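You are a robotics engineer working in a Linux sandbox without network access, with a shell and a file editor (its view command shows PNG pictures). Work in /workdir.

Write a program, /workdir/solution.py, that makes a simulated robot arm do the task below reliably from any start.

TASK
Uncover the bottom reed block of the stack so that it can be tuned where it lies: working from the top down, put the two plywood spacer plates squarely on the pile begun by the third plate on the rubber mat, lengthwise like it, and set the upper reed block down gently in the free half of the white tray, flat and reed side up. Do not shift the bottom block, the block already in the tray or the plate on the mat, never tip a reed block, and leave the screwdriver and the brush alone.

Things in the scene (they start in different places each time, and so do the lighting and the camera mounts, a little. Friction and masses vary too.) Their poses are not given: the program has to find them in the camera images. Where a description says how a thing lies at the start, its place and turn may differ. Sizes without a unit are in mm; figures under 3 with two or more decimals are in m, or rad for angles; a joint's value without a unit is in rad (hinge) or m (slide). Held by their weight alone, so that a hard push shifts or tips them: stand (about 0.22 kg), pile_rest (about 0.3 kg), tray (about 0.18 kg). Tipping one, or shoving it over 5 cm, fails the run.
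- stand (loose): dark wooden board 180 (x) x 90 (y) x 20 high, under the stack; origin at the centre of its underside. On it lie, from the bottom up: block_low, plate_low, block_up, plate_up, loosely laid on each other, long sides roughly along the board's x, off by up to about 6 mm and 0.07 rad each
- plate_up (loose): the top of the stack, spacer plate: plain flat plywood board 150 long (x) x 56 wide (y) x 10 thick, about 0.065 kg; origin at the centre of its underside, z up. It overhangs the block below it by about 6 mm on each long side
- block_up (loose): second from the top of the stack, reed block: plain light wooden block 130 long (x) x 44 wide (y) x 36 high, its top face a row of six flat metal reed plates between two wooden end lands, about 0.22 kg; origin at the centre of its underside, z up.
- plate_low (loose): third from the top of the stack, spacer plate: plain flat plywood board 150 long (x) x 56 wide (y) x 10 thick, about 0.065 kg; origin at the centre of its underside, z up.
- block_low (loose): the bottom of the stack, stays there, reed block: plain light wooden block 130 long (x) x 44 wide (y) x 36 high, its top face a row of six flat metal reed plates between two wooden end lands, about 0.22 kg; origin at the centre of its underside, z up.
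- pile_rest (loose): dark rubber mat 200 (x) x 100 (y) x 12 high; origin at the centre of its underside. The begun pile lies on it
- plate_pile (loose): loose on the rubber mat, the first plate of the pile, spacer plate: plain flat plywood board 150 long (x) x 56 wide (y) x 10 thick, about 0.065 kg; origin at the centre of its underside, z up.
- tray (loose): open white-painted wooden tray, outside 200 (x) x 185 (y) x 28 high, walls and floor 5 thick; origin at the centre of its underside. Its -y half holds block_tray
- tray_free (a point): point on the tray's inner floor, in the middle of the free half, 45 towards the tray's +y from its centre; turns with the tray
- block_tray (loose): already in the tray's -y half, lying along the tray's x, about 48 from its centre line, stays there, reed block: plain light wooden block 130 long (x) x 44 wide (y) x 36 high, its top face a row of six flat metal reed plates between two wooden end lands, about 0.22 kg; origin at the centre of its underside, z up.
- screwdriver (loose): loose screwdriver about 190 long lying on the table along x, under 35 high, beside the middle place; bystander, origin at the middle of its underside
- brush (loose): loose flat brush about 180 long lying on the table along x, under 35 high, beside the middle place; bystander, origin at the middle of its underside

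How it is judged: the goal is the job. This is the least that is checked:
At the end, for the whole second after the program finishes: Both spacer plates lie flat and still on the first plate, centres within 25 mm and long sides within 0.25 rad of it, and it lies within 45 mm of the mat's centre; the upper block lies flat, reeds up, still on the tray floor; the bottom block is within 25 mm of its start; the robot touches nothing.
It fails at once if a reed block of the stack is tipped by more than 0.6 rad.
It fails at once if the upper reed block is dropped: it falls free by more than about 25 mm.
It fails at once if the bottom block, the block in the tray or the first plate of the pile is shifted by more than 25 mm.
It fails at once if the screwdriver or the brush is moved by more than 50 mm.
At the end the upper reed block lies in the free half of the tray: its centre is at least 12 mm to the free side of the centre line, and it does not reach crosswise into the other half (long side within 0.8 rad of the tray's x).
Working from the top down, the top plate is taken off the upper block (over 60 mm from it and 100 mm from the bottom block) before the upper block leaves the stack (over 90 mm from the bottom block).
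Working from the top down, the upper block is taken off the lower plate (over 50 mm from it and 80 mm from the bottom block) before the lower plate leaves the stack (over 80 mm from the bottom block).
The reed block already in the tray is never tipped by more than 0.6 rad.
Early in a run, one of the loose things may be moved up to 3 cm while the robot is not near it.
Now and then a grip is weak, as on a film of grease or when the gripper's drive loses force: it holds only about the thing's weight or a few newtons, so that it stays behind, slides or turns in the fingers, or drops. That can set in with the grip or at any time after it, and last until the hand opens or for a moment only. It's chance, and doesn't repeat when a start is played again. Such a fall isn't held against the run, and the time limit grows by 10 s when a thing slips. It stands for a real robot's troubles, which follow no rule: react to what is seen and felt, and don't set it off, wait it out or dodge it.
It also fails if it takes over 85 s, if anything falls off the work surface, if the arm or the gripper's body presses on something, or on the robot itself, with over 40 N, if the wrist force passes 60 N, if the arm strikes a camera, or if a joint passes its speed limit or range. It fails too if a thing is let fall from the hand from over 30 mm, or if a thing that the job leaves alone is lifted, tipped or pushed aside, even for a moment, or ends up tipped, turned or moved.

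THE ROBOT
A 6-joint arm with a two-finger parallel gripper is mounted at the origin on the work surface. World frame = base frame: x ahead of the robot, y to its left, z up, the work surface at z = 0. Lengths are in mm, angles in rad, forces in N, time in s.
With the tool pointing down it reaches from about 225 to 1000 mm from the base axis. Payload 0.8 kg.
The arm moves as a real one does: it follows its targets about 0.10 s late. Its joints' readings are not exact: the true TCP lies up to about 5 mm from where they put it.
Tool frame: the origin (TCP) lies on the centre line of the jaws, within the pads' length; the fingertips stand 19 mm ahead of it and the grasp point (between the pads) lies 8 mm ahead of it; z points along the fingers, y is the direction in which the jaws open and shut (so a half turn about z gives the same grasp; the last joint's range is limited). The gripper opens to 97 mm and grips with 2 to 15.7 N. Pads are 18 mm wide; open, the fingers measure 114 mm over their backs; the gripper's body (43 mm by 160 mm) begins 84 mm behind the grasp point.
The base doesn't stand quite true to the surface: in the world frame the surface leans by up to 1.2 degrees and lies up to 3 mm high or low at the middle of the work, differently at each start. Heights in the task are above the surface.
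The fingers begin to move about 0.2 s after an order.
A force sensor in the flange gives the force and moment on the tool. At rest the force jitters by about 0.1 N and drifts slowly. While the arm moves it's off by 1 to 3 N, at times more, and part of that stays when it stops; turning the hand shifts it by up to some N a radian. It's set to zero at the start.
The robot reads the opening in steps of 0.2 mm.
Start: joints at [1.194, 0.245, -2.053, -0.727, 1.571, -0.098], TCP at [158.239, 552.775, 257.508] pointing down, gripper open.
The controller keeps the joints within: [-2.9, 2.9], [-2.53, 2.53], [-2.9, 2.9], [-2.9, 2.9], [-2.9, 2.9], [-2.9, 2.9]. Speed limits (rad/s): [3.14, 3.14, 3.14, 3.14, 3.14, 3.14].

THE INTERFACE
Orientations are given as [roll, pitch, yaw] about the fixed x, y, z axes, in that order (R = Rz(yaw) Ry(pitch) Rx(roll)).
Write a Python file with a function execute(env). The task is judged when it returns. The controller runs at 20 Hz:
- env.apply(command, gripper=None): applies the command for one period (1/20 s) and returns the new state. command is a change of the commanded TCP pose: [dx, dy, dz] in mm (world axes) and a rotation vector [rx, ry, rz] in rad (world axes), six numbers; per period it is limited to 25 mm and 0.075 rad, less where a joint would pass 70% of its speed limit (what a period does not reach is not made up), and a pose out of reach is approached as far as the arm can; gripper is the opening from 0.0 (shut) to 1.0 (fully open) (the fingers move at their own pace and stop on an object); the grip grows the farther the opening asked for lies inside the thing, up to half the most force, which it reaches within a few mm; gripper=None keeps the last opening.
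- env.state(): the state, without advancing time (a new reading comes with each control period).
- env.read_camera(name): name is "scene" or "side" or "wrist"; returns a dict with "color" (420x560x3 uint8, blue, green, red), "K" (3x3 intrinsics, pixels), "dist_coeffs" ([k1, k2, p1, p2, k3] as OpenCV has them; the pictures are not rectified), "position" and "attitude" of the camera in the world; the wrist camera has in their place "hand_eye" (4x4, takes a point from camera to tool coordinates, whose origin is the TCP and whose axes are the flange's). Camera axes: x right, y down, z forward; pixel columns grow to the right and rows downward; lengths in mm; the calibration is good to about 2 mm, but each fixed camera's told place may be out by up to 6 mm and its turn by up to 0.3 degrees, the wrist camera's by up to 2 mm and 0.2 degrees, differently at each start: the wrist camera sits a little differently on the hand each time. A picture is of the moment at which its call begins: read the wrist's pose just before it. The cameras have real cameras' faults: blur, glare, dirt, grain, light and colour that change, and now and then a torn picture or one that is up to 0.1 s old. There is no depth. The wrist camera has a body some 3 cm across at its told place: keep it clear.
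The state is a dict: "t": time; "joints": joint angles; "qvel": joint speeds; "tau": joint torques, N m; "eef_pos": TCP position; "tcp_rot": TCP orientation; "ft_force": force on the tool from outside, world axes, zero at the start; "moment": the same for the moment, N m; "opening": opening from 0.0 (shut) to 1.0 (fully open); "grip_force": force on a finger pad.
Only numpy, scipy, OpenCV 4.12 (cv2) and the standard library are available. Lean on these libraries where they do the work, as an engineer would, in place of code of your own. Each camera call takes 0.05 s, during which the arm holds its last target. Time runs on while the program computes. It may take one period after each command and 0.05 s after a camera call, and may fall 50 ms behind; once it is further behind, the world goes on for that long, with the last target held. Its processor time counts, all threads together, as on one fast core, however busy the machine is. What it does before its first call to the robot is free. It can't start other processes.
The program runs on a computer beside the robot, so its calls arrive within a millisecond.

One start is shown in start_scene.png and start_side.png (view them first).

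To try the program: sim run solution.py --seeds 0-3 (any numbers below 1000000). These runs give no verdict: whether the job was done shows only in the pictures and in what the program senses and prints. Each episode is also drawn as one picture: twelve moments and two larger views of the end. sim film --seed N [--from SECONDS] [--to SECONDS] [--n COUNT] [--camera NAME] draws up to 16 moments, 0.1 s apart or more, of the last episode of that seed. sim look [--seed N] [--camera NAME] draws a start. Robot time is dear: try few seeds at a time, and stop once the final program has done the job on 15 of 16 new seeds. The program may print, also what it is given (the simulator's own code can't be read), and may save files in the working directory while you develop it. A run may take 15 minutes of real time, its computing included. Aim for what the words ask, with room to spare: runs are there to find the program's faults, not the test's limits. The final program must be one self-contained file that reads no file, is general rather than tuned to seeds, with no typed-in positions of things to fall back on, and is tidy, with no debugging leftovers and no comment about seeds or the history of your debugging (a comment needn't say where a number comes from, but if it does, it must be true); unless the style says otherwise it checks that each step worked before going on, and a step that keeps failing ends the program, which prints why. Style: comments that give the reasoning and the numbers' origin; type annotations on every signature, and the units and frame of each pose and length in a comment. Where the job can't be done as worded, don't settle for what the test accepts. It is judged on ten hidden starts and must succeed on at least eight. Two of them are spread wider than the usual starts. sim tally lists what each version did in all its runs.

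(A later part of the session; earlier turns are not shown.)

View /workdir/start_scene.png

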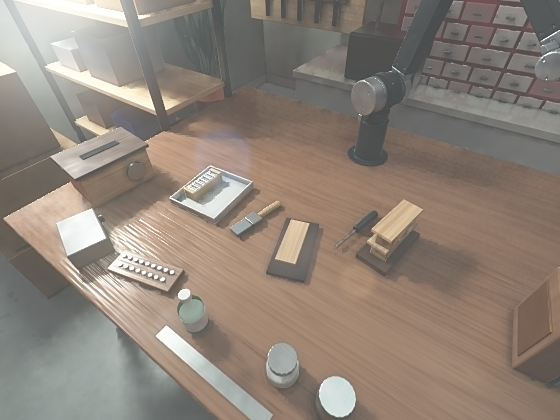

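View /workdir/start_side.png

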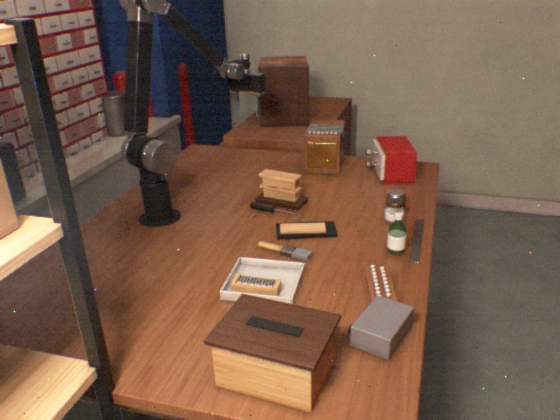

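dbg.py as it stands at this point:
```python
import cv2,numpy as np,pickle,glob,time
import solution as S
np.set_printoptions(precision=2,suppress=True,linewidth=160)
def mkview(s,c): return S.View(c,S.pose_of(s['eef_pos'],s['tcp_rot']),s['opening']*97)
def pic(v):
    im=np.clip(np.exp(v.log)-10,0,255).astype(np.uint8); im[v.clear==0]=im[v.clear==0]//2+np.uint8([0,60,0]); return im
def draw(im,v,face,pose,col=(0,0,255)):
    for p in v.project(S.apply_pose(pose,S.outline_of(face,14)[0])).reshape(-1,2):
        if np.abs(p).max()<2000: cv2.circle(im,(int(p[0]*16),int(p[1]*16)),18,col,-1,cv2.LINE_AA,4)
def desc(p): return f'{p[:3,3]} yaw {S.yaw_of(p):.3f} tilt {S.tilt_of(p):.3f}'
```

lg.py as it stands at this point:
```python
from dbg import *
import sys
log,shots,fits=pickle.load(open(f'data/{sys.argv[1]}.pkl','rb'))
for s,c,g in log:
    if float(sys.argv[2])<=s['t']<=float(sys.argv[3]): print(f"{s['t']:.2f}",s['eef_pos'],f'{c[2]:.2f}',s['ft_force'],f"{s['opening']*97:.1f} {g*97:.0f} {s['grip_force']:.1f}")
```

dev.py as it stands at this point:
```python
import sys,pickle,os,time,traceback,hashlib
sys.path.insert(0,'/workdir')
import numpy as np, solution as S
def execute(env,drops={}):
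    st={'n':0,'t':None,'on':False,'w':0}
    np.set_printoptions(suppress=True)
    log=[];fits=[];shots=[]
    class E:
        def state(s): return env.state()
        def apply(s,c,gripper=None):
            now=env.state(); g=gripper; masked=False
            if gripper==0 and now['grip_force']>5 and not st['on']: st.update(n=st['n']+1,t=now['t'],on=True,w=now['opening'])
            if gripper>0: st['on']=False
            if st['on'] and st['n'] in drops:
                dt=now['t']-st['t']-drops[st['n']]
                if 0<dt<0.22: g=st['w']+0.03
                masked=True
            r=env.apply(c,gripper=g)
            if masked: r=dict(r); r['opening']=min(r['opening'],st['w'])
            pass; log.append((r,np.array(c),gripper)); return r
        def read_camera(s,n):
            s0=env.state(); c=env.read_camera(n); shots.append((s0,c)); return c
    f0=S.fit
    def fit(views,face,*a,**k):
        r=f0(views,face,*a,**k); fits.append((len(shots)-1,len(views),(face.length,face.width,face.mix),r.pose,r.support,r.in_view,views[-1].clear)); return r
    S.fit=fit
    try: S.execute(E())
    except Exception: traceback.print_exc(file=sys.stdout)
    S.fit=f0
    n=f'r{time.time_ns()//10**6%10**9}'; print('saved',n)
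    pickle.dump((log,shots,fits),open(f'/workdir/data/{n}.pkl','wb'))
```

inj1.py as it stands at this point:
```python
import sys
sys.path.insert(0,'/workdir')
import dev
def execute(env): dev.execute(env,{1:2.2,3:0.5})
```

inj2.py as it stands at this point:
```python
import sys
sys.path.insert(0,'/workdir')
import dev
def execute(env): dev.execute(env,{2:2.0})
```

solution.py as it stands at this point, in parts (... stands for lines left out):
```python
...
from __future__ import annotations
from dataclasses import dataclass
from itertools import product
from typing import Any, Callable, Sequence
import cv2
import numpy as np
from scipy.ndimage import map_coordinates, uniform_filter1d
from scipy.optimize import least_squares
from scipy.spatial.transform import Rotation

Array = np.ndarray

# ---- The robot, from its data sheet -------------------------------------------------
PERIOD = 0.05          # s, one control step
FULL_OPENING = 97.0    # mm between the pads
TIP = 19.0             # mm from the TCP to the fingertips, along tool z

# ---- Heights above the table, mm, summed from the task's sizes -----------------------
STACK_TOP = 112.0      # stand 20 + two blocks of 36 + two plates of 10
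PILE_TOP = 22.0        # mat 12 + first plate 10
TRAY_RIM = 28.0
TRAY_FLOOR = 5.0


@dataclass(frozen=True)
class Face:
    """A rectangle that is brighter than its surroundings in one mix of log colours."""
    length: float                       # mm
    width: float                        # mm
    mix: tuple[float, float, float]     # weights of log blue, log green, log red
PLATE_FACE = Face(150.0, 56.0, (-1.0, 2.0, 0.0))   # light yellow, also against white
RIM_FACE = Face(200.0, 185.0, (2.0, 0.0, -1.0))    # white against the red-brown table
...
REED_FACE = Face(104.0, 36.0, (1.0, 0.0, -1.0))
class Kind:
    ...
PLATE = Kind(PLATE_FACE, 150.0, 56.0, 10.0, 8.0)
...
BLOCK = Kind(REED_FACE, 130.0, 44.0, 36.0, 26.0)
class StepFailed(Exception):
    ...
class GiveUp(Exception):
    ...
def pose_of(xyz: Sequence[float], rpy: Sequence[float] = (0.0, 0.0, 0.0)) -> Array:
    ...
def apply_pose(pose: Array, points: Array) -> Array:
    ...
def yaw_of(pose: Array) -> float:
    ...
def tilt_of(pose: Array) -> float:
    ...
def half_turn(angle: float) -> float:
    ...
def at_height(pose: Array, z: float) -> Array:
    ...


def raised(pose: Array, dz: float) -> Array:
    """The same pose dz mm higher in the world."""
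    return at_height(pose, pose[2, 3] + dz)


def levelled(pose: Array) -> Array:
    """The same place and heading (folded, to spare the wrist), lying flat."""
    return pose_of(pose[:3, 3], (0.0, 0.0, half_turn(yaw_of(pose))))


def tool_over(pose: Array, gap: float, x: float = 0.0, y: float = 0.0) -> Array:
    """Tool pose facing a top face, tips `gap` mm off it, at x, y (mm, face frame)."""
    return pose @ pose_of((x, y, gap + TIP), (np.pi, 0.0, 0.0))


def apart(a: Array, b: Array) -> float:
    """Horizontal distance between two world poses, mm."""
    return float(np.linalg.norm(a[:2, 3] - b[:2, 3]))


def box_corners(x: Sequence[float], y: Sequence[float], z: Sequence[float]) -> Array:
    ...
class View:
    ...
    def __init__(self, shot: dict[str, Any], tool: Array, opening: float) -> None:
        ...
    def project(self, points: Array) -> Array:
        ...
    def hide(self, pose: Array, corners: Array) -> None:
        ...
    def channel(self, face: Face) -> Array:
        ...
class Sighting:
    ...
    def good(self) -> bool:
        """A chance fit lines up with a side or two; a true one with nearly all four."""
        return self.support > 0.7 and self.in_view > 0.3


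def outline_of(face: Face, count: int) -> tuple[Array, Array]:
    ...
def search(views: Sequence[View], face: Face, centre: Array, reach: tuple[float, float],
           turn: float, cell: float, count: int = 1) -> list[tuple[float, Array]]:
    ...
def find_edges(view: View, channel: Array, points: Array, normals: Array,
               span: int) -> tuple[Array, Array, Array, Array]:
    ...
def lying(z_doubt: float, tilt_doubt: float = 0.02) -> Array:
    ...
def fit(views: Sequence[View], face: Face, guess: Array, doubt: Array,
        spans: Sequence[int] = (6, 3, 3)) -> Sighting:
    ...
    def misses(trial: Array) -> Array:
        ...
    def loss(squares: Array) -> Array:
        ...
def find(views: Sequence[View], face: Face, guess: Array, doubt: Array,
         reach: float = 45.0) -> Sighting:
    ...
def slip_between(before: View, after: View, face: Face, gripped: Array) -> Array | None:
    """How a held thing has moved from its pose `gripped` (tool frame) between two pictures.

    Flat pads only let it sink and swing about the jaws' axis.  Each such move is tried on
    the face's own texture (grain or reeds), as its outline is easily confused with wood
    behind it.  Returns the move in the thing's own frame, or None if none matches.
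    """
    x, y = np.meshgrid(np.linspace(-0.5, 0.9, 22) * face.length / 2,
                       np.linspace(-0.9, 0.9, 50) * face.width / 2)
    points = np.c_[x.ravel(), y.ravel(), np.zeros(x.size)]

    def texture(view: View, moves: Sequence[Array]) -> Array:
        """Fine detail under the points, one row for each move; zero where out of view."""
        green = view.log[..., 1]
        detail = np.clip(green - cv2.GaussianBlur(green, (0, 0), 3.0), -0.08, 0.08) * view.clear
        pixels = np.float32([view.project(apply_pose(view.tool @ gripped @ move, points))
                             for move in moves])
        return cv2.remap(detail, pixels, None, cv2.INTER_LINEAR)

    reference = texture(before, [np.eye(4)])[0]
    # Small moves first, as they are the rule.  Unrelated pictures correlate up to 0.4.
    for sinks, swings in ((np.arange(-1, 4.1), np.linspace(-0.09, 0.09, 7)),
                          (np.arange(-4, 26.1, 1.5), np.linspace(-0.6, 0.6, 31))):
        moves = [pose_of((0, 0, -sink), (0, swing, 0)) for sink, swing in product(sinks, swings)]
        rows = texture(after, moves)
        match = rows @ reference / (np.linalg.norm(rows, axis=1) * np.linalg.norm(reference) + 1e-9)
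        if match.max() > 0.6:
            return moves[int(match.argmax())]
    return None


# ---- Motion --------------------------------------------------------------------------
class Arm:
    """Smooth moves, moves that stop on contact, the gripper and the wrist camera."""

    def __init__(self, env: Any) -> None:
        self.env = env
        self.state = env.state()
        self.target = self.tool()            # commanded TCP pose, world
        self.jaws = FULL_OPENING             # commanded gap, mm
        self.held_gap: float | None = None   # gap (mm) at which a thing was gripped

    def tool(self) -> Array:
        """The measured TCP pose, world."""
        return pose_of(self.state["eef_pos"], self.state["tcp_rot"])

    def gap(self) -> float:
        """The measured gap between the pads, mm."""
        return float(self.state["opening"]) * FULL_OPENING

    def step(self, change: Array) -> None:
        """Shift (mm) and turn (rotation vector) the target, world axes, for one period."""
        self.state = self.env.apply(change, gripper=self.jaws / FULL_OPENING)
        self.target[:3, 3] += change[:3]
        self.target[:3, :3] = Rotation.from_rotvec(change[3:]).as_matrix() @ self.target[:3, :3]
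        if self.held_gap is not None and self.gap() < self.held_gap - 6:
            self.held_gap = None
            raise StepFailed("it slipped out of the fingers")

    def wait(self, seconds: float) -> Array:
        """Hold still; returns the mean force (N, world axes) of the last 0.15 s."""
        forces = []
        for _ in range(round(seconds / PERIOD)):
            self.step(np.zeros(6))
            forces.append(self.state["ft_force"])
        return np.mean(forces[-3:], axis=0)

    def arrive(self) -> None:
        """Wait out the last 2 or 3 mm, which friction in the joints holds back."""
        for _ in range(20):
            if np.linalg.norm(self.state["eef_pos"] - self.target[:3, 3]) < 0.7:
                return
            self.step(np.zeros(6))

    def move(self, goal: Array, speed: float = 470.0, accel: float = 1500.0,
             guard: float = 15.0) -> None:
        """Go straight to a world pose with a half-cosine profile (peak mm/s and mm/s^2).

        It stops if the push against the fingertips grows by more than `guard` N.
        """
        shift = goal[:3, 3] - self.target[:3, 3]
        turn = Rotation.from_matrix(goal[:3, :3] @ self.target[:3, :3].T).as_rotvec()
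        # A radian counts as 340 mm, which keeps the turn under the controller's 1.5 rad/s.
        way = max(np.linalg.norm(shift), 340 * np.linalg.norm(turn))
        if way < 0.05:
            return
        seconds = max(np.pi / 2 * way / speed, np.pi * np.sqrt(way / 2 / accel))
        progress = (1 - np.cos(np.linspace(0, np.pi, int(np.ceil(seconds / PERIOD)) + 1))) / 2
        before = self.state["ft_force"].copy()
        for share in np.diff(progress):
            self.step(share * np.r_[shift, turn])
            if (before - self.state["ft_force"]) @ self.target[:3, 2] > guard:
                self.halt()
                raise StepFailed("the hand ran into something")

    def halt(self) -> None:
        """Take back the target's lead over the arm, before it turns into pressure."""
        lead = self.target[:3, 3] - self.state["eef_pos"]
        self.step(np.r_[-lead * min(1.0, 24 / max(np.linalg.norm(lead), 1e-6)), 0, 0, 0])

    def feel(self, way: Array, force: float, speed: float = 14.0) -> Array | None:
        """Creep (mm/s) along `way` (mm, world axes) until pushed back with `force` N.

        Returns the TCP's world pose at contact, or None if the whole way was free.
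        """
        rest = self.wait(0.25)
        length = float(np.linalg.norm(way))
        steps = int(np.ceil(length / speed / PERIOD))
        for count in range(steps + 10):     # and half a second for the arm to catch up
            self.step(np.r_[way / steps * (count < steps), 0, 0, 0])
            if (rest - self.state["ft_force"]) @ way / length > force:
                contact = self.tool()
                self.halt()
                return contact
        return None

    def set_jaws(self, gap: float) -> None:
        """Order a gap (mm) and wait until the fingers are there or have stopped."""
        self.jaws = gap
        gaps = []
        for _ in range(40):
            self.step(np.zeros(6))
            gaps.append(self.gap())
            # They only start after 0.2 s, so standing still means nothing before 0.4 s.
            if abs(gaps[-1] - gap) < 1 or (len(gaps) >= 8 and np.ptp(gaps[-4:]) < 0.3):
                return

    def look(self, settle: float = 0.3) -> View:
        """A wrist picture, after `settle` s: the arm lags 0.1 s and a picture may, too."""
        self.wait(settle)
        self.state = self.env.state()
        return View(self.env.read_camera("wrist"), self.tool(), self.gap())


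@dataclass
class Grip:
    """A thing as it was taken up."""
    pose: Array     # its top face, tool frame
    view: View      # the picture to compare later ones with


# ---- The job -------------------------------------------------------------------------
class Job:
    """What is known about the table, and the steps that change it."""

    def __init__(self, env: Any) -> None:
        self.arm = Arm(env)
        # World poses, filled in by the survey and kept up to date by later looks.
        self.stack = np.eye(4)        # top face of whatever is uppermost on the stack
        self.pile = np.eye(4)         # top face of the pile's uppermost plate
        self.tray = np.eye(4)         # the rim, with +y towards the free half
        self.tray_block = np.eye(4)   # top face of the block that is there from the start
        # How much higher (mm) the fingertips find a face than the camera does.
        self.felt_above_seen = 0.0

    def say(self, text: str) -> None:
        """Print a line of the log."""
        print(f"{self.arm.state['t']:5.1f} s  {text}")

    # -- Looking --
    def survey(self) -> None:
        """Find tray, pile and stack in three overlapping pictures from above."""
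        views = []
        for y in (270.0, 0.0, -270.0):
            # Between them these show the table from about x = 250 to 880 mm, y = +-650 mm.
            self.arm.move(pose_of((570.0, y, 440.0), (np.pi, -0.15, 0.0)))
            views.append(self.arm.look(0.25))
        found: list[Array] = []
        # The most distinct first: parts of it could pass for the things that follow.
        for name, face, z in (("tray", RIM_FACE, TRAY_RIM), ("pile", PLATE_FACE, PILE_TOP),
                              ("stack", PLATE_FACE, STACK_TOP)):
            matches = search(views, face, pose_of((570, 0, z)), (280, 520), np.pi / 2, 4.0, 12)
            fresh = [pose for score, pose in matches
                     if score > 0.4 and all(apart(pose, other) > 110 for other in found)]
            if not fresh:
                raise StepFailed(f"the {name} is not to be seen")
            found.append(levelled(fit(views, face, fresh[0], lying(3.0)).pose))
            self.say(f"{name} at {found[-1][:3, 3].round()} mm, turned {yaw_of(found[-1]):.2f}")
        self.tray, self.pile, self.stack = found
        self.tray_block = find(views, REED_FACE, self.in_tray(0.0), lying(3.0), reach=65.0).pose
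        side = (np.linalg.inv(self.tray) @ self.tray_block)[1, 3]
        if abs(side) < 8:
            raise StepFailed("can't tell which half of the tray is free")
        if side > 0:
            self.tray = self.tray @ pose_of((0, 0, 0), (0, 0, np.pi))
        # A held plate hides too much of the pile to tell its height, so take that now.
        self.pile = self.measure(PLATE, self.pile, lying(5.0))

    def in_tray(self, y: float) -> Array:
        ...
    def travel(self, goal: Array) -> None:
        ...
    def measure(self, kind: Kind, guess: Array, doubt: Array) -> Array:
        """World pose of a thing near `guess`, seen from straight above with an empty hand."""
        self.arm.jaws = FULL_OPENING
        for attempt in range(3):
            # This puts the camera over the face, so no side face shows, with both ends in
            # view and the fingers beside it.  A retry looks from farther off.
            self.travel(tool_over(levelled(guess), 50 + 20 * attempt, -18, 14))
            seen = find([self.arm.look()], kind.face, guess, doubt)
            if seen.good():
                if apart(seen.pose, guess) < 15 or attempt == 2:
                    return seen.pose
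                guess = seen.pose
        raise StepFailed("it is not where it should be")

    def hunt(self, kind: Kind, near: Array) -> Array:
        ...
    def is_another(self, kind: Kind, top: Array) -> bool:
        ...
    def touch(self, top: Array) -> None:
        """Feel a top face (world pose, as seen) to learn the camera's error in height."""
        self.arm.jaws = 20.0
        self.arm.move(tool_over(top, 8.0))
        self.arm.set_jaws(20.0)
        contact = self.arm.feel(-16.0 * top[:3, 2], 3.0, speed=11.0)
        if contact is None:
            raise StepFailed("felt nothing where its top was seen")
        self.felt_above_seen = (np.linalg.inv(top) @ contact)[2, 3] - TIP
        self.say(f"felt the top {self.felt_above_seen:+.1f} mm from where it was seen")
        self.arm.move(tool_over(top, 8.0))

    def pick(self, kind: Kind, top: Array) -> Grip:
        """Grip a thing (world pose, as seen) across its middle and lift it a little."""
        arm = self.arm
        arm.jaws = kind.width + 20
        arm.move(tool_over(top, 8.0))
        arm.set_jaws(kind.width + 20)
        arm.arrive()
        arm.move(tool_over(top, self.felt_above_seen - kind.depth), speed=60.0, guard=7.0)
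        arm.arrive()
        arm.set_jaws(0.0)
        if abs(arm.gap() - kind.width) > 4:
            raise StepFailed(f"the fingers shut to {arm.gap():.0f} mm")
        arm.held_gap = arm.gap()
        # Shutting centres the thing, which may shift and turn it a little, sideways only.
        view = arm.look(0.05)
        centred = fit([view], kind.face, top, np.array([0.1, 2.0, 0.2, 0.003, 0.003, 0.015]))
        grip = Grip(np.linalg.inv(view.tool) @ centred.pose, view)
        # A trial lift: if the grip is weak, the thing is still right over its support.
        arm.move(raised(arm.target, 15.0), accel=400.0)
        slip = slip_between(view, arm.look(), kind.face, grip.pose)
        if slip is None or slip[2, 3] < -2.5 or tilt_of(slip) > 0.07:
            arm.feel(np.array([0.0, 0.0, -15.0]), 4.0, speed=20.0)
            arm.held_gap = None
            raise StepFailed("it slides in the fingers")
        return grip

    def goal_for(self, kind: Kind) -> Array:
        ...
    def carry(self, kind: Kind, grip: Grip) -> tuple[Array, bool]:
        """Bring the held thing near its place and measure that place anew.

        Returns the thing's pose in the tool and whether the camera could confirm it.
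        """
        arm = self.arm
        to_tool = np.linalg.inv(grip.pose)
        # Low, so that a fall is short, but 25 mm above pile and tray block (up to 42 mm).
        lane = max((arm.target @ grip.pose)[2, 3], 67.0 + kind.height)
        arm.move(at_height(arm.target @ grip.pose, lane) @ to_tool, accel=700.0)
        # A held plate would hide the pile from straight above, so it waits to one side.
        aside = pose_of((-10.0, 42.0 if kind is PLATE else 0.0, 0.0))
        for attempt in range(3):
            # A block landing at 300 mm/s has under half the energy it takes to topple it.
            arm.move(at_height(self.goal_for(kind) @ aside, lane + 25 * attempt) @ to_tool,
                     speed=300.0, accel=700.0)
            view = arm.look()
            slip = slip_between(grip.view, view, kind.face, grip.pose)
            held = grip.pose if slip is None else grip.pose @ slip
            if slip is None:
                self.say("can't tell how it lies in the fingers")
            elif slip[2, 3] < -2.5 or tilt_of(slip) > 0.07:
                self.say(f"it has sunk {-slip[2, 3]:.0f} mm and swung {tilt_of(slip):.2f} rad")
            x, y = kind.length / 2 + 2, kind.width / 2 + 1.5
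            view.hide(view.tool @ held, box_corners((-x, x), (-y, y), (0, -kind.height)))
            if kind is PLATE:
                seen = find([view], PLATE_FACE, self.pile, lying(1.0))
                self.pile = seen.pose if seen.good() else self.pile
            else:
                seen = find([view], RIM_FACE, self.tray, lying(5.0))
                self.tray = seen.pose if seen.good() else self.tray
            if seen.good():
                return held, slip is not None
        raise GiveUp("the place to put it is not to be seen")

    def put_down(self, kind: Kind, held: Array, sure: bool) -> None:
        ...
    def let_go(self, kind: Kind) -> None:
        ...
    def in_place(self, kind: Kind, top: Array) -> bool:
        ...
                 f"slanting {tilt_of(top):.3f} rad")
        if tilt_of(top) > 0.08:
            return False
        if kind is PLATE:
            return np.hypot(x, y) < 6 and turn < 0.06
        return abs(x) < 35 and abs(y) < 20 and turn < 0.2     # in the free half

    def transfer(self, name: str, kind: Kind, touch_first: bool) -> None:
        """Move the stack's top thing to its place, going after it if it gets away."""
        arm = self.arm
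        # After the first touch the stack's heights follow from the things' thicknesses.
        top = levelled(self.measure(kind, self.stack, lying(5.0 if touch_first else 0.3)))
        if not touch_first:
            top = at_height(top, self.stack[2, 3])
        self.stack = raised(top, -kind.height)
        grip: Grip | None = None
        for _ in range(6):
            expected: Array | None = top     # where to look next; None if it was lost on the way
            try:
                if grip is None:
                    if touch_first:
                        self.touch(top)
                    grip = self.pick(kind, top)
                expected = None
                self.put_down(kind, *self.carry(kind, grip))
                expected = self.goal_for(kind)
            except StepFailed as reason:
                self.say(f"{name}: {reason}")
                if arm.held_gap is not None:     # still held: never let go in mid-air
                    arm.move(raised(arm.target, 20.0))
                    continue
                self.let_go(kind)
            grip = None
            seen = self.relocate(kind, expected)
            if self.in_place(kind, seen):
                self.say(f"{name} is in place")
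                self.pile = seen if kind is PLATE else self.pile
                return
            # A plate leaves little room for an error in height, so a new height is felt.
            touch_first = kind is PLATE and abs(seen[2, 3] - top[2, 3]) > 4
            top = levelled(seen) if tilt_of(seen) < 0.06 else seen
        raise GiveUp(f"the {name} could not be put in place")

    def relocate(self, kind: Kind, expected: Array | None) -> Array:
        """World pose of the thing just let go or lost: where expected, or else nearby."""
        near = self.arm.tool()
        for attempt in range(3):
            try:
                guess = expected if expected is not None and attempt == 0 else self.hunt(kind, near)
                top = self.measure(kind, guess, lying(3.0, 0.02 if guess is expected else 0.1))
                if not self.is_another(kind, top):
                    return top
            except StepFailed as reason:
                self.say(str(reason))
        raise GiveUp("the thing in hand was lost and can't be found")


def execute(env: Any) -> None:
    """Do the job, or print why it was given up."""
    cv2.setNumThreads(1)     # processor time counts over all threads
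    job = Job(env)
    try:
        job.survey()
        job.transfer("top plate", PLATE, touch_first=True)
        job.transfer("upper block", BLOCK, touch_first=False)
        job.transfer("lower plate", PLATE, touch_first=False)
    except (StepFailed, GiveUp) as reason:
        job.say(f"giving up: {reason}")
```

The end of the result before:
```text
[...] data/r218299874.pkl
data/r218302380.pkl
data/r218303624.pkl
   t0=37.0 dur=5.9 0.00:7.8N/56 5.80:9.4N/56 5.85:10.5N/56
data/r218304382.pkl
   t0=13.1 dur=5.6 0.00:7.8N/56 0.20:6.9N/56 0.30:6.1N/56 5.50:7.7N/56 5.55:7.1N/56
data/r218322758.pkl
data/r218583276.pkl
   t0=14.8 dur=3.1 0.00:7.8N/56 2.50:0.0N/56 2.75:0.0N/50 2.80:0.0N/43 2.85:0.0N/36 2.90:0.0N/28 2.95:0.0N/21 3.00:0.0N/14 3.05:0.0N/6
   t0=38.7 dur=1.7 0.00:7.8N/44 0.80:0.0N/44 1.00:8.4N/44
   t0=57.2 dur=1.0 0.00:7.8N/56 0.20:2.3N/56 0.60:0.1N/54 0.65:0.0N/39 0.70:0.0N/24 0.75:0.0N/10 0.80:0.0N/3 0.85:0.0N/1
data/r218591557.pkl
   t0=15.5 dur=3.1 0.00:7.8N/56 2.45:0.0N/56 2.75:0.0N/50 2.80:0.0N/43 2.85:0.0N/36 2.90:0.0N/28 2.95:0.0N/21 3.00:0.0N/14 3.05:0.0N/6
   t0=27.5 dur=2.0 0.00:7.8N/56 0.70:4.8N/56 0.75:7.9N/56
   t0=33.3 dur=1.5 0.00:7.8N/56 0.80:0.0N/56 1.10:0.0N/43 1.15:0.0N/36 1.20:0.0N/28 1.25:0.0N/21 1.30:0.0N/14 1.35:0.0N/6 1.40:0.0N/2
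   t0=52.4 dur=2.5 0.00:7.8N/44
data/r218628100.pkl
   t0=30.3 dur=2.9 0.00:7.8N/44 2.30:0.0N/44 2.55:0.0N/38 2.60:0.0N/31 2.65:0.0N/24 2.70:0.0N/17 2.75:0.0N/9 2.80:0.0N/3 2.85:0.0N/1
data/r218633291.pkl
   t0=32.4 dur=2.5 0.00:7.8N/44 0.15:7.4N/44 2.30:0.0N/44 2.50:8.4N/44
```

```bash
cd /workdir; python3 - <<'E'
from dbg import *
rows=[]
for f,t,face in (('r218633291',32.4,S.REED_FACE),('r218591557',52.4,S.REED_FACE),('r218591557',27.5,S.PLATE_FACE)):
    log,shots,fits=pickle.load(open(f'data/{f}.pkl','rb'))
    i=[j for j,(s,c) in enumerate(shots) if s['t']>t][0]
    v=mkview(*shots[i]); p=[x for x in fits if x[0]==i][0][3]; m=S.slip_between(v,mkview(*shots[i+1]),face,np.linalg.inv(v.tool)@p)
    print(None if m is None else desc(m))
    rows.append(np.vstack([shots[j][1]['color'] for j in (i,i+1)]))
cv2.imwrite('pics/a.png',np.hstack(rows))
E
python3 lg.py r218633291 32.3 35 | awk 'NR%2'
```

View /workdir/pics/a.png

```text
[  0.    0.  -15.5] yaw 0.000 tilt 0.040
[  0.   0. -14.] yaw 0.000 tilt 0.040
[ 0.  0. -4.] yaw 0.000 tilt 0.000
32.34 [533.98 449.06  95.95] 0.00 [ 0.91 -0.98 -0.31] 48.0 0 0.7
32.44 [533.93 449.2   95.97] 0.00 [0.37 2.69 0.5 ] 44.1 0 7.8
32.54 [533.94 449.15  95.96] 0.00 [0.69 2.39 0.63] 44.1 0 7.4
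32.69 [533.94 449.16  95.96] 0.45 [0.88 2.41 0.64] 44.1 0 6.6
32.79 [533.94 449.16  95.96] 2.00 [0.68 2.08 0.53] 44.1 0 6.6
32.89 [533.03 448.51  95.74] 2.60 [ 0.57  2.91 -1.54] 44.1 0 6.6
32.99 [532.33 448.1   99.89] 2.00 [ 0.46  2.77 -0.42] 44.1 0 6.5
33.09 [532.25 448.03 105.7 ] 0.45 [ 0.24  2.47 -0.98] 44.1 0 6.5
33.19 [532.3  448.05 108.71] 0.00 [ 0.29  2.61 -0.7 ] 44.1 0 6.5
33.29 [532.3  448.05 109.16] 0.00 [-0.44  2.21 -1.1 ] 44.1 0 6.5
33.39 [532.84 448.36 109.62] 0.00 [-0.29  2.06 -0.7 ] 44.1 0 6.5
33.54 [533.63 448.93 110.35] 0.00 [ 0.12  1.76 -1.05] 44.1 0 6.5
33.64 [533.89 449.11 110.59] 0.00 [-0.01  1.97 -1.57] 44.1 0 6.5
33.74 [534.04 449.2  110.72] -1.00 [ 0.38  1.78 -1.36] 44.1 0 6.5
33.84 [534.05 449.22 110.73] -1.00 [ 0.08  1.84 -1.07] 44.1 0 6.5
33.94 [534.7  449.68 111.35] -1.00 [-0.09  1.35 -0.43] 44.1 0 6.5
34.04 [535.46 450.21 111.72] -1.00 [-0.03  1.04  0.75] 44.1 0 6.6
34.14 [535.76 450.26 109.25] -1.00 [0.12 2.33 1.25] 44.1 0 6.5
34.24 [535.71 450.23 105.61] -1.00 [0.44 2.03 1.54] 44.1 0 6.6
34.34 [535.72 450.23 102.44] -1.00 [0.13 1.68 1.09] 44.1 0 6.5
34.44 [535.82 450.28  99.89] -1.00 [0.18 1.08 0.94] 44.1 0 6.6
34.54 [535.86 450.31  97.95] -0.00 [0.45 1.44 0.5 ] 44.1 0 6.6
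34.64 [535.86 450.31  97.57] -0.00 [0.47 1.47 0.26] 44.1 0 6.6
34.74 [535.87 450.43  97.63] -0.00 [0.65 2.25 0.53] 44.1 0 0.0
34.84 [535.18 449.95  97.02] -0.00 [0.72 1.98 0.46] 44.1 0 0.0
34.94 [534.93 449.81  96.84] -0.00 [0.31 2.31 1.83] 44.1 0 7.8
```

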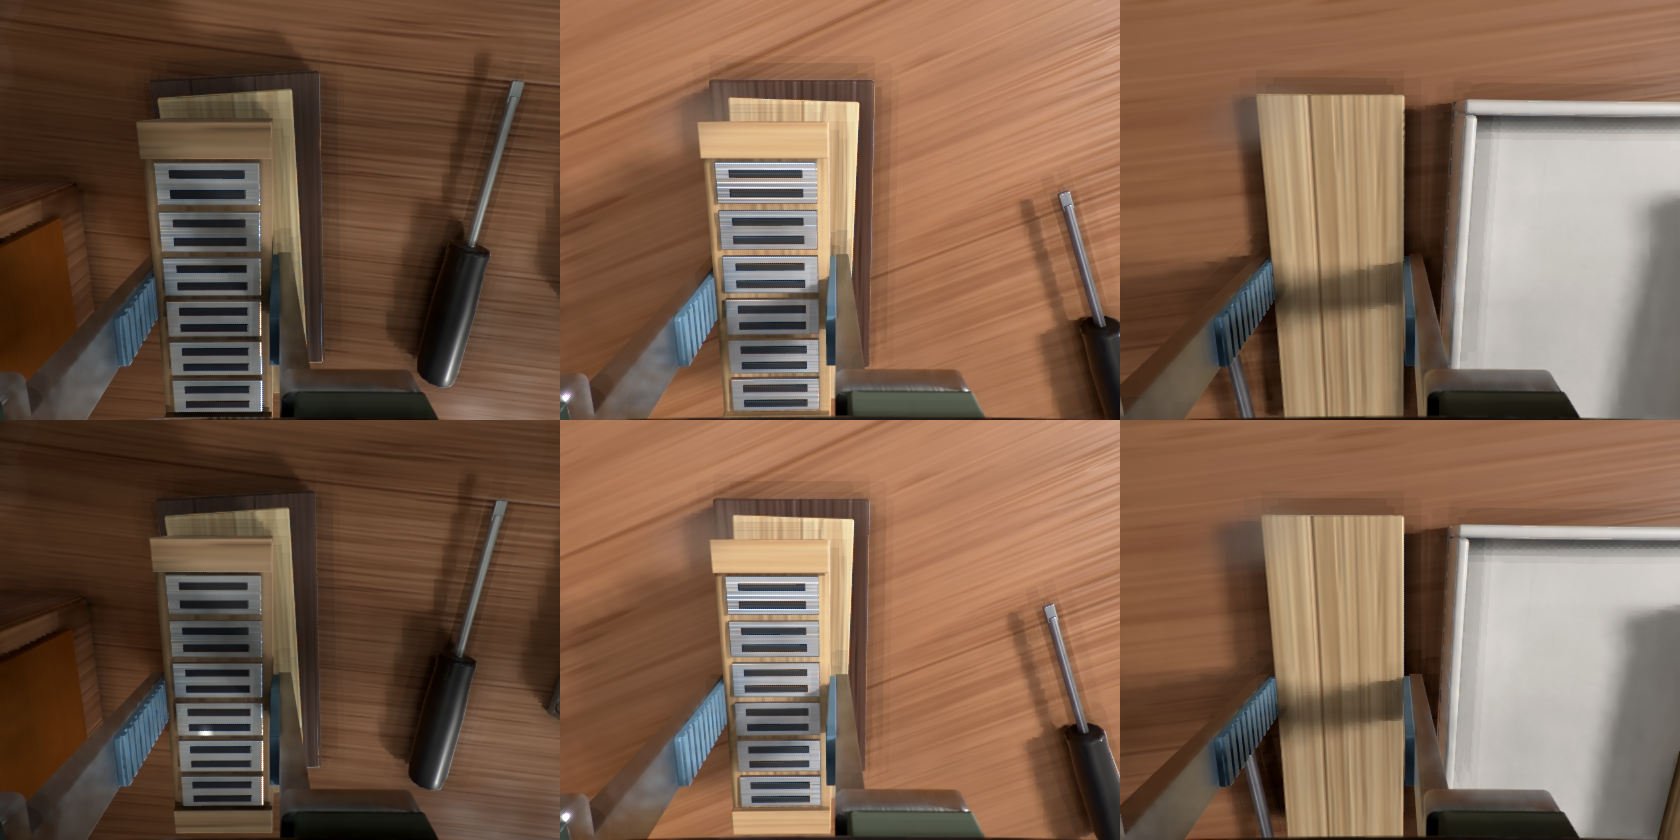

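```bash
cd /workdir; cat > t4.py <<'E'
from dbg import *
import sys
for f in (sys.argv[1:] or sorted(glob.glob('data/r*.pkl'))[2:]):
    log,shots,fits=pickle.load(open(f,'rb')); V=[mkview(*x) for x in shots[:3]]; found=[];o=''
    for face,z in ((S.RIM_FACE,28),(S.PLATE_FACE,22),(S.PLATE_FACE,112)):
        M=S.search(V,face,S.pose_of((570,0,z)),(280,520),np.pi/2,4.,12)
        M=[m for m in M if all(S.apart(m[1],p)>110 for p in found)]
        far=[m for m in M if S.apart(m[1],M[0][1])>40]; found.append(M[0][1])
        o+=f'{M[0][0]:.2f}/{far[0][0] if far else 0:.2f} '
    print(f[5:15],o,'|',' '.join(f'{x[4]:.2f}' for x in fits if x[1]==1 and x[5]>.85 and sum(y[0]==x[0] for y in fits)==1))
E
python3 t4.py
```

```text
r218299874 0.76/0.41 0.89/0.42 0.80/0.40  | 1.00 1.00 0.93 1.00 1.00 1.00
r218302380 0.84/0.44 0.93/0.45 0.78/0.00  | 1.00 1.00 1.00 1.00 1.00 0.99
r218303624 0.87/0.42 0.92/0.45 0.83/0.40  | 1.00 1.00 0.95 1.00 1.00 1.00
r218304382 0.77/0.51 0.90/0.44 0.67/0.40  | 0.93 1.00 1.00 1.00 1.00 1.00
r218322758 0.81/0.42 0.90/0.43 0.81/0.38  | 1.00 1.00 1.00 0.99 1.00 1.00
r218583276 0.91/0.46 0.91/0.47 0.75/0.43  | 1.00 1.00 1.00 1.00 1.00 1.00 1.00 1.00 1.00 1.00
r218591557 0.79/0.49 0.90/0.43 0.77/0.38  | 1.00 1.00 1.00 1.00 1.00 1.00 0.75 1.00 1.00 0.96 1.00 1.00
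r218628100 0.82/0.42 0.93/0.49 0.80/0.36  | 1.00 1.00 1.00 1.00 1.00 1.00 1.00 1.00 1.00 1.00
r218633291 0.80/0.57 0.92/0.52 0.67/0.41  | 1.00 0.97 1.00 1.00 1.00 1.00 1.00 1.00
```

```bash
cd /workdir; python3 - <<'E'
s=open('solution.py').read()
def rep(a,b):
    global s
    assert s.count(a)==1,(s.count(a),a); s=s.replace(a,b)
rep('''        """A chance fit lines up with a side or two; a true one with nearly all four."""
        return self.support > 0.7 and''','''        """A chance fit lines up with a side or two; a true one with three or four."""
        return self.support > 0.6 and''')
rep('''def levelled(pose: Array) -> Array:
    """The same place and heading (folded, to spare the wrist), lying flat."""
    return pose_of(pose[:3, 3], (0.0, 0.0, half_turn(yaw_of(pose))))
''','''def levelled(pose: Array) -> Array:
    """The same place and heading (folded, to spare the wrist), lying flat."""
    return pose_of(pose[:3, 3], (0.0, 0.0, half_turn(yaw_of(pose))))


def to_grip(top: Array) -> Array:
    """A face's world pose as the hand should take it: level, unless it clearly slants."""
    if tilt_of(top) < 0.06:     # the table's lean plus the fit's scatter
        return levelled(top)
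    return top if top[0, 0] >= 0 else top @ pose_of((0, 0, 0), (0, 0, np.pi))
''')
rep('''TRAY_FLOOR = 5.0
''','''TRAY_FLOOR = 5.0
LOW_THINGS = 42.0      # the full pile; tray, tray block and tools are lower
''')
rep('''TIP = 19.0             # mm from the TCP to the fingertips, along tool z
''','''TIP = 19.0             # mm from the TCP to the fingertips, along tool z
FULL_GRIP = 7.85       # N on a pad when told to shut: half the most force
''')
rep('''            self.travel(tool_over(levelled(guess), 50 + 20 * attempt, -18, 14))
''','''            gap = 50.0 + 20 * attempt
            if apart(guess, self.stack) < 160:     # an open finger might reach the stack
                gap = max(gap, self.stack[2, 3] + 15 - guess[2, 3])
            self.travel(tool_over(levelled(guess), gap, -18, 14))
''')
rep('''    def survey(self) -> None:
        """Find tray, pile and stack in three overlapping pictures from above."""
''','''    def survey(self) -> None:
        """Find tray, pile and stack; a second try looks from elsewhere, in case of glare."""
        try:
            self.survey_from(570.0, (270.0, 0.0, -270.0))
        except StepFailed as reason:
            self.say(str(reason))
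            self.survey_from(520.0, (-350.0, -120.0, 120.0, 350.0))

    def survey_from(self, x: float, ys: Sequence[float]) -> None:
        """Find them in overlapping pictures, with the TCP high above these world x, y (mm)."""
''')
rep('''        for y in (270.0, 0.0, -270.0):
            # Between them these show the table from about x = 250 to 880 mm, y = +-650 mm.
            self.arm.move(pose_of((570.0, y, 440.0), (np.pi, -0.15, 0.0)))
''','''        for y in ys:
            # The camera then stands 0.56 m up and takes in some 0.85 by 0.65 m of table.
            self.arm.move(pose_of((x, y, 440.0), (np.pi, -0.15, 0.0)))
''')
rep('''            matches = search(views, face, pose_of((570, 0, z)), (280, 520), np.pi / 2, 4.0, 12)
            fresh = [pose for score, pose in matches
                     if score > 0.4 and''','''            # All of the table in view.  True matches score over 0.6, others about 0.45.
            matches = search(views, face, pose_of((x, 0, z)), (280, 540), np.pi / 2, 4.0, 12)
            fresh = [pose for score, pose in matches
                     if score > 0.5 and''')
a=s.index("    def pick(self"); b=s.index("        arm.set_jaws(0.0)")
s=s[:a]+'''    def straddle(self, kind: Kind, top: Array) -> None:
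        """Bring the open fingers down on both sides of a thing (world pose, as seen)."""
        arm = self.arm
        on_stack = apart(top, self.stack) < 15 and top[2, 3] > self.stack[2, 3]
        if on_stack:     # nothing else is this high, so there is room to spare
            arm.jaws = kind.width + 20
            arm.move(tool_over(top, 8.0))
            arm.set_jaws(kind.width + 20)
            arm.arrive()
            arm.move(tool_over(top, self.felt_above_seen - kind.depth), speed=60.0, guard=7.0)
            arm.arrive()
            return
        # A fallen thing may lie close to anything: open little, feel the way down, and
        # try elsewhere along it if a finger is stopped.  Off-centre, a block would swing.
        arm.jaws = kind.width + 9
        reach = 35.0 if kind is PLATE else 12.0
        above = max(8.0, LOW_THINGS + 8 - top[2, 3])
        for along in (0.0, reach, -reach):
            arm.move(tool_over(top, above, along))
            arm.set_jaws(kind.width + 9)
            arm.arrive()
            way = (self.felt_above_seen - kind.depth - above) * top[:3, 2]
            contact = arm.feel(way, 4.0, speed=25.0)
            if contact is None:
                return
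            depth = TIP + self.felt_above_seen - (np.linalg.inv(top) @ contact)[2, 3]
            if depth > 5.5:     # enough to hold by; 1.5 mm up frees the stopped finger
                arm.move(tool_over(top, self.felt_above_seen - depth + 1.5, along))
                return
            arm.move(tool_over(top, above, along))
        raise StepFailed("there is no room for the fingers")

    def pick(self, kind: Kind, top: Array) -> Grip:
        """Grip a thing (world pose, as seen) across its width and lift it a little."""
        arm = self.arm
        self.straddle(kind, top)
'''+s[b:]
rep('''        if slip is None or slip[2, 3] < -2.5 or tilt_of(slip) > 0.07:
            arm.feel(np.array([0.0, 0.0, -15.0]), 4.0, speed=20.0)
            arm.held_gap = None
            raise StepFailed("it slides in the fingers")
''','''        slid = slip is None or has_slipped(slip)
        if slid or arm.state["grip_force"] < 0.9 * FULL_GRIP:
            arm.feel(np.array([0.0, 0.0, -15.0]), 3.5, speed=20.0)
            raise StepFailed("it slides in the fingers" if slid else "the grip has gone weak")
''')
rep("elif slip[2, 3] < -2.5 or tilt_of(slip) > 0.07:","elif has_slipped(slip):")
rep('''# ---- Motion ---''','''def has_slipped(slip: Array) -> bool:
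    """Whether a move in the fingers (thing's frame) is over two of the search's fine steps."""
    return bool(slip[2, 3] < -2.5 or tilt_of(slip) > 0.07)


# ---- Motion ---''')
rep('''        # Low, so that a fall is short, but 25 mm above pile and tray block (up to 42 mm).
        lane = max((arm.target @ grip.pose)[2, 3], 67.0 + kind.height)
''','''        # The height of its top face: low, so that a fall is short, but clear of everything.
        lane = max(LOW_THINGS + 25, self.stack[2, 3] + 15) + kind.height
        lane = max(lane, (arm.target @ grip.pose)[2, 3])
''')
a=s.index("    def transfer(self"); b=s.index("    def relocate(self")
s=s[:a]+'''    def transfer(self, name: str, kind: Kind, first: bool = False) -> None:
        """Move the stack's top thing to its place, going after it if it gets away."""
        top = levelled(self.measure(kind, self.stack, lying(5.0 if first else 0.3)))
        if first:
            self.touch(top)
        else:     # the height then follows from the thicknesses of the things taken off
            top = at_height(top, self.stack[2, 3])
        self.stack = raised(top, -kind.height)
        grip: Grip | None = None
        for _ in range(6):
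            expected: Array | None = top     # where to look for it next; None if unknown
            try:
                if grip is None:
                    grip = self.pick(kind, top)
                expected = None
                self.put_down(kind, *self.carry(kind, grip))
                expected = self.goal_for(kind)
            except StepFailed as reason:
                self.say(f"{name}: {reason}")
                if grip is not None and self.arm.held_gap is not None:
                    continue     # still held, perhaps in mid-air: carry it there again
                self.let_go(kind)
            grip = None
            seen = self.relocate(kind, expected)
            if self.in_place(kind, seen):
                self.say(f"{name} is in place")
                if kind is PLATE:
                    self.pile = seen
                return
            top = to_grip(seen)
        raise GiveUp(f"the {name} could not be put in place")

'''+s[b:]
rep('PLATE, touch_first=True)','PLATE, first=True)');rep('BLOCK, touch_first=False)','BLOCK)');rep('PLATE, touch_first=False)','PLATE)')
rep('''        job.transfer("lower plate", PLATE)
''','''        job.transfer("lower plate", PLATE)
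        job.say("done")
''')
rep('''        self.arm.jaws = 20.0
        self.arm.move(tool_over(top, 8.0))
        self.arm.set_jaws(20.0)
        contact = self.arm.feel(-16.0 * top[:3, 2], 3.0, speed=11.0)
''','''        self.arm.jaws = 30.0     # both tips well on the 56 mm plate
        self.arm.move(tool_over(top, 8.0))
        self.arm.set_jaws(30.0)
        contact = self.arm.feel(-18.0 * top[:3, 2], 3.0, speed=11.0)
''')
open('solution.py','w').write(s)
E
mk(){ printf "import sys\nsys.path.insert(0,'/workdir')\nimport dev\ndef execute(env): dev.execute(env,$2)\n" > $1; }
mk inj1.py "{1:2.2}"; mk inj3.py "{1:2.6,3:2.1}"; (sim run inj1.py --seeds 10;  sim run inj2.py --seeds 13; sim run inj3.py --seeds 14-16) | grep -v ' at \[.*turned'
```

```text
seed 10: ran (73.44 s, 2.19 s of it while the program computed)
  peaks (forces smoothed over 0.04 s; joint_speed as a share of its limit): {'wrist_N': 15.72, 'joint_speed': 0.42}
  printed:
     12.6 s  felt the top +1.1 mm from where it was seen
     18.0 s  top plate: it slipped out of the fingers
     20.0 s  found it at [594.  93.  21.] mm, slanting 0.28 rad
     22.4 s  it lies +221.8, +469.1 mm and 0.489 rad from its place, slanting 0.272 rad
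     32.1 s  top plate: there is no room for the fingers
     33.6 s  it lies +226.9, +479.6 mm and 0.467 rad from its place, slanting 0.272 rad
     43.8 s  top plate: there is no room for the fingers
     45.3 s  it lies +229.1, +481.4 mm and 0.386 rad from its place, slanting 0.263 rad
     55.9 s  top plate: there is no room for the fingers
     57.4 s  it lies +229.2, +482.0 mm and 0.396 rad from its place, slanting 0.253 rad
     64.5 s  top plate: the fingers shut to 61 mm
     67.1 s  it lies +229.2, +483.8 mm and 0.398 rad from its place, slanting 0.244 rad
     70.6 s  top plate: the fingers shut to 61 mm
     72.1 s  it lies +231.7, +489.8 mm and 0.414 rad from its place, slanting 0.247 rad
     72.1 s  giving up: the top plate could not be put in place
    saved r218882579
seed 10 drawn, picture: /workdir/pics/film_19_10.png
1 run
seed 13: ran (67.87 s, 1.72 s of it while the program computed)
  peaks (forces smoothed over 0.04 s; joint_speed as a share of its limit): {'wrist_N': 6.7, 'joint_speed': 0.35}
  printed:
     12.4 s  felt the top -0.5 mm from where it was seen
     23.5 s  it lies -0.0, +0.3 mm and 0.004 rad from its place, slanting 0.008 rad
     23.5 s  top plate is in place
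     32.8 s  upper block: it slipped out of the fingers
     34.9 s  found it at [609. 170.  38.] mm, slanting 0.06 rad
     36.6 s  it lies -27.5, +129.1 mm and 0.036 rad from its place, slanting 0.023 rad
     42.4 s  upper block: it slides in the fingers
     43.9 s  it lies -27.1, +129.8 mm and 0.037 rad from its place, slanting 0.005 rad
     54.3 s  it lies +0.7, +0.6 mm and 0.002 rad from its place, slanting 0.003 rad
     54.3 s  upper block is in place
     66.5 s  it lies +1.0, -0.0 mm and 0.001 rad from its place, slanting 0.010 rad
     66.5 s  lower plate is in place
     66.5 s  done
    saved r218940606
seed 13 drawn, picture: /workdir/pics/film_20_13.png
1 run
seed 14: ran (84.6 s, 3.3 s of it while the program computed)
  peaks (forces smoothed over 0.04 s; joint_speed as a share of its limit): {'wrist_N': 9.01, 'joint_speed': 0.49}
  printed:
     14.2 s  felt the top +1.1 mm from where it was seen
     20.9 s  top plate: it slipped out of the fingers
     22.9 s  found it at [ 560. -111.   39.] mm, slanting 0.13 rad
     26.1 s  it lies -83.4, -455.3 mm and 0.294 rad from its place, slanting 0.124 rad
     37.1 s  it lies +0.7, +0.8 mm and 0.000 rad from its place, slanting 0.014 rad
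     37.1 s  top plate is in place
     47.0 s  upper block: it slipped out of the fingers
     49.0 s  found it at [ 622. -138.  100.] mm, slanting 0.39 rad
     53.1 s  it lies -74.3, -75.3 mm and 1.507 rad from its place, slanting 0.429 rad
     57.6 s  upper block: the fingers shut to 1 mm
     59.0 s  it lies -74.7, -75.6 mm and 1.502 rad from its place, slanting 0.445 rad
     63.6 s  upper block: the fingers shut to 1 mm
     65.1 s  it lies -74.8, -75.6 mm and 1.503 rad from its place, slanting 0.448 rad
     69.7 s  upper block: the fingers shut to 1 mm
     71.2 s  it lies -74.8, -75.6 mm and 1.501 rad from its place, slanting 0.448 rad
     75.8 s  upper block: the fingers shut to 1 mm
     77.2 s  it lies -74.8, -75.6 mm and 1.498 rad from its place, slanting 0.448 rad
     81.8 s  upper block: the fingers shut to 1 mm
     83.2 s  it lies -74.8, -75.7 mm and 1.501 rad from its place, slanting 0.447 rad
     83.2 s  giving up: the upper block could not be put in place
    saved r219006258
seed 15: ran (74.29 s, 3.59 s of it while the program computed)
  peaks (forces smoothed over 0.04 s; joint_speed as a share of its limit): {'wrist_N': 14.59, 'joint_speed': 0.54}
  printed:
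     12.5 s  felt the top -0.5 mm from where it was seen
     18.3 s  can't tell how it lies in the fingers
     18.4 s  top plate: it slipped out of the fingers
     20.4 s  found it at [472. 395.  25.] mm, slanting 0.11 rad
     22.7 s  it lies -16.0, +68.4 mm and 0.091 rad from its place, slanting 0.187 rad
     27.3 s  top plate: it slipped out of the fingers
     28.4 s  it lies -17.0, +76.9 mm and 0.090 rad from its place, slanting 0.182 rad
     35.0 s  top plate: it slipped out of the fingers
     37.1 s  found it at [476. 399.  24.] mm, slanting 0.06 rad
     39.4 s  it lies -13.3, +73.7 mm and 0.112 rad from its place, slanting 0.172 rad
     49.7 s  it lies +0.7, +1.3 mm and 0.005 rad from its place, slanting 0.019 rad
     49.7 s  top plate is in place
     61.7 s  it lies +0.5, +5.3 mm and 0.004 rad from its place, slanting 0.013 rad
     61.7 s  upper block is in place
     72.9 s  it lies +0.8, +0.4 mm and 0.007 rad from its place, slanting 0.012 rad
     72.9 s  lower plate is in place
     72.9 s  done
    saved r219009863
seed 16: ran (86.66 s, 4.11 s of it while the program computed)
  peaks (forces smoothed over 0.04 s; joint_speed as a share of its limit): {'wrist_N': 7.31, 'joint_speed': 0.38}
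  printed:
     13.0 s  felt the top -0.9 mm from where it was seen
     18.8 s  top plate: it slipped out of the fingers
     20.9 s  found it at [471.  69.  14.] mm, slanting 0.04 rad
     23.4 s  it lies +46.1, +419.0 mm and 0.035 rad from its place, slanting 0.008 rad
     34.3 s  top plate: it slipped out of the fingers
     35.3 s  it lies +46.1, +425.7 mm and 0.107 rad from its place, slanting 0.003 rad
     42.3 s  top plate: it slipped out of the fingers
     44.4 s  found it at [477.  34.  15.] mm, slanting 0.02 rad
     46.9 s  it lies +40.5, +384.5 mm and 0.072 rad from its place, slanting 0.007 rad
     58.6 s  it lies +0.7, -0.3 mm and 0.002 rad from its place, slanting 0.007 rad
     58.6 s  top plate is in place
     72.3 s  it lies +2.0, +1.0 mm and 0.005 rad from its place, slanting 0.003 rad
     72.3 s  upper block is in place
     85.2 s  it lies +0.6, -0.2 mm and 0.002 rad from its place, slanting 0.000 rad
     85.2 s  lower plate is in place
     85.2 s  done
    saved r219015837
seed 14 drawn, picture: /workdir/pics/film_23_14.png
seed 15 drawn, picture: /workdir/pics/film_23_15.png
seed 16 drawn, picture: /workdir/pics/film_23_16.png
3 run
```

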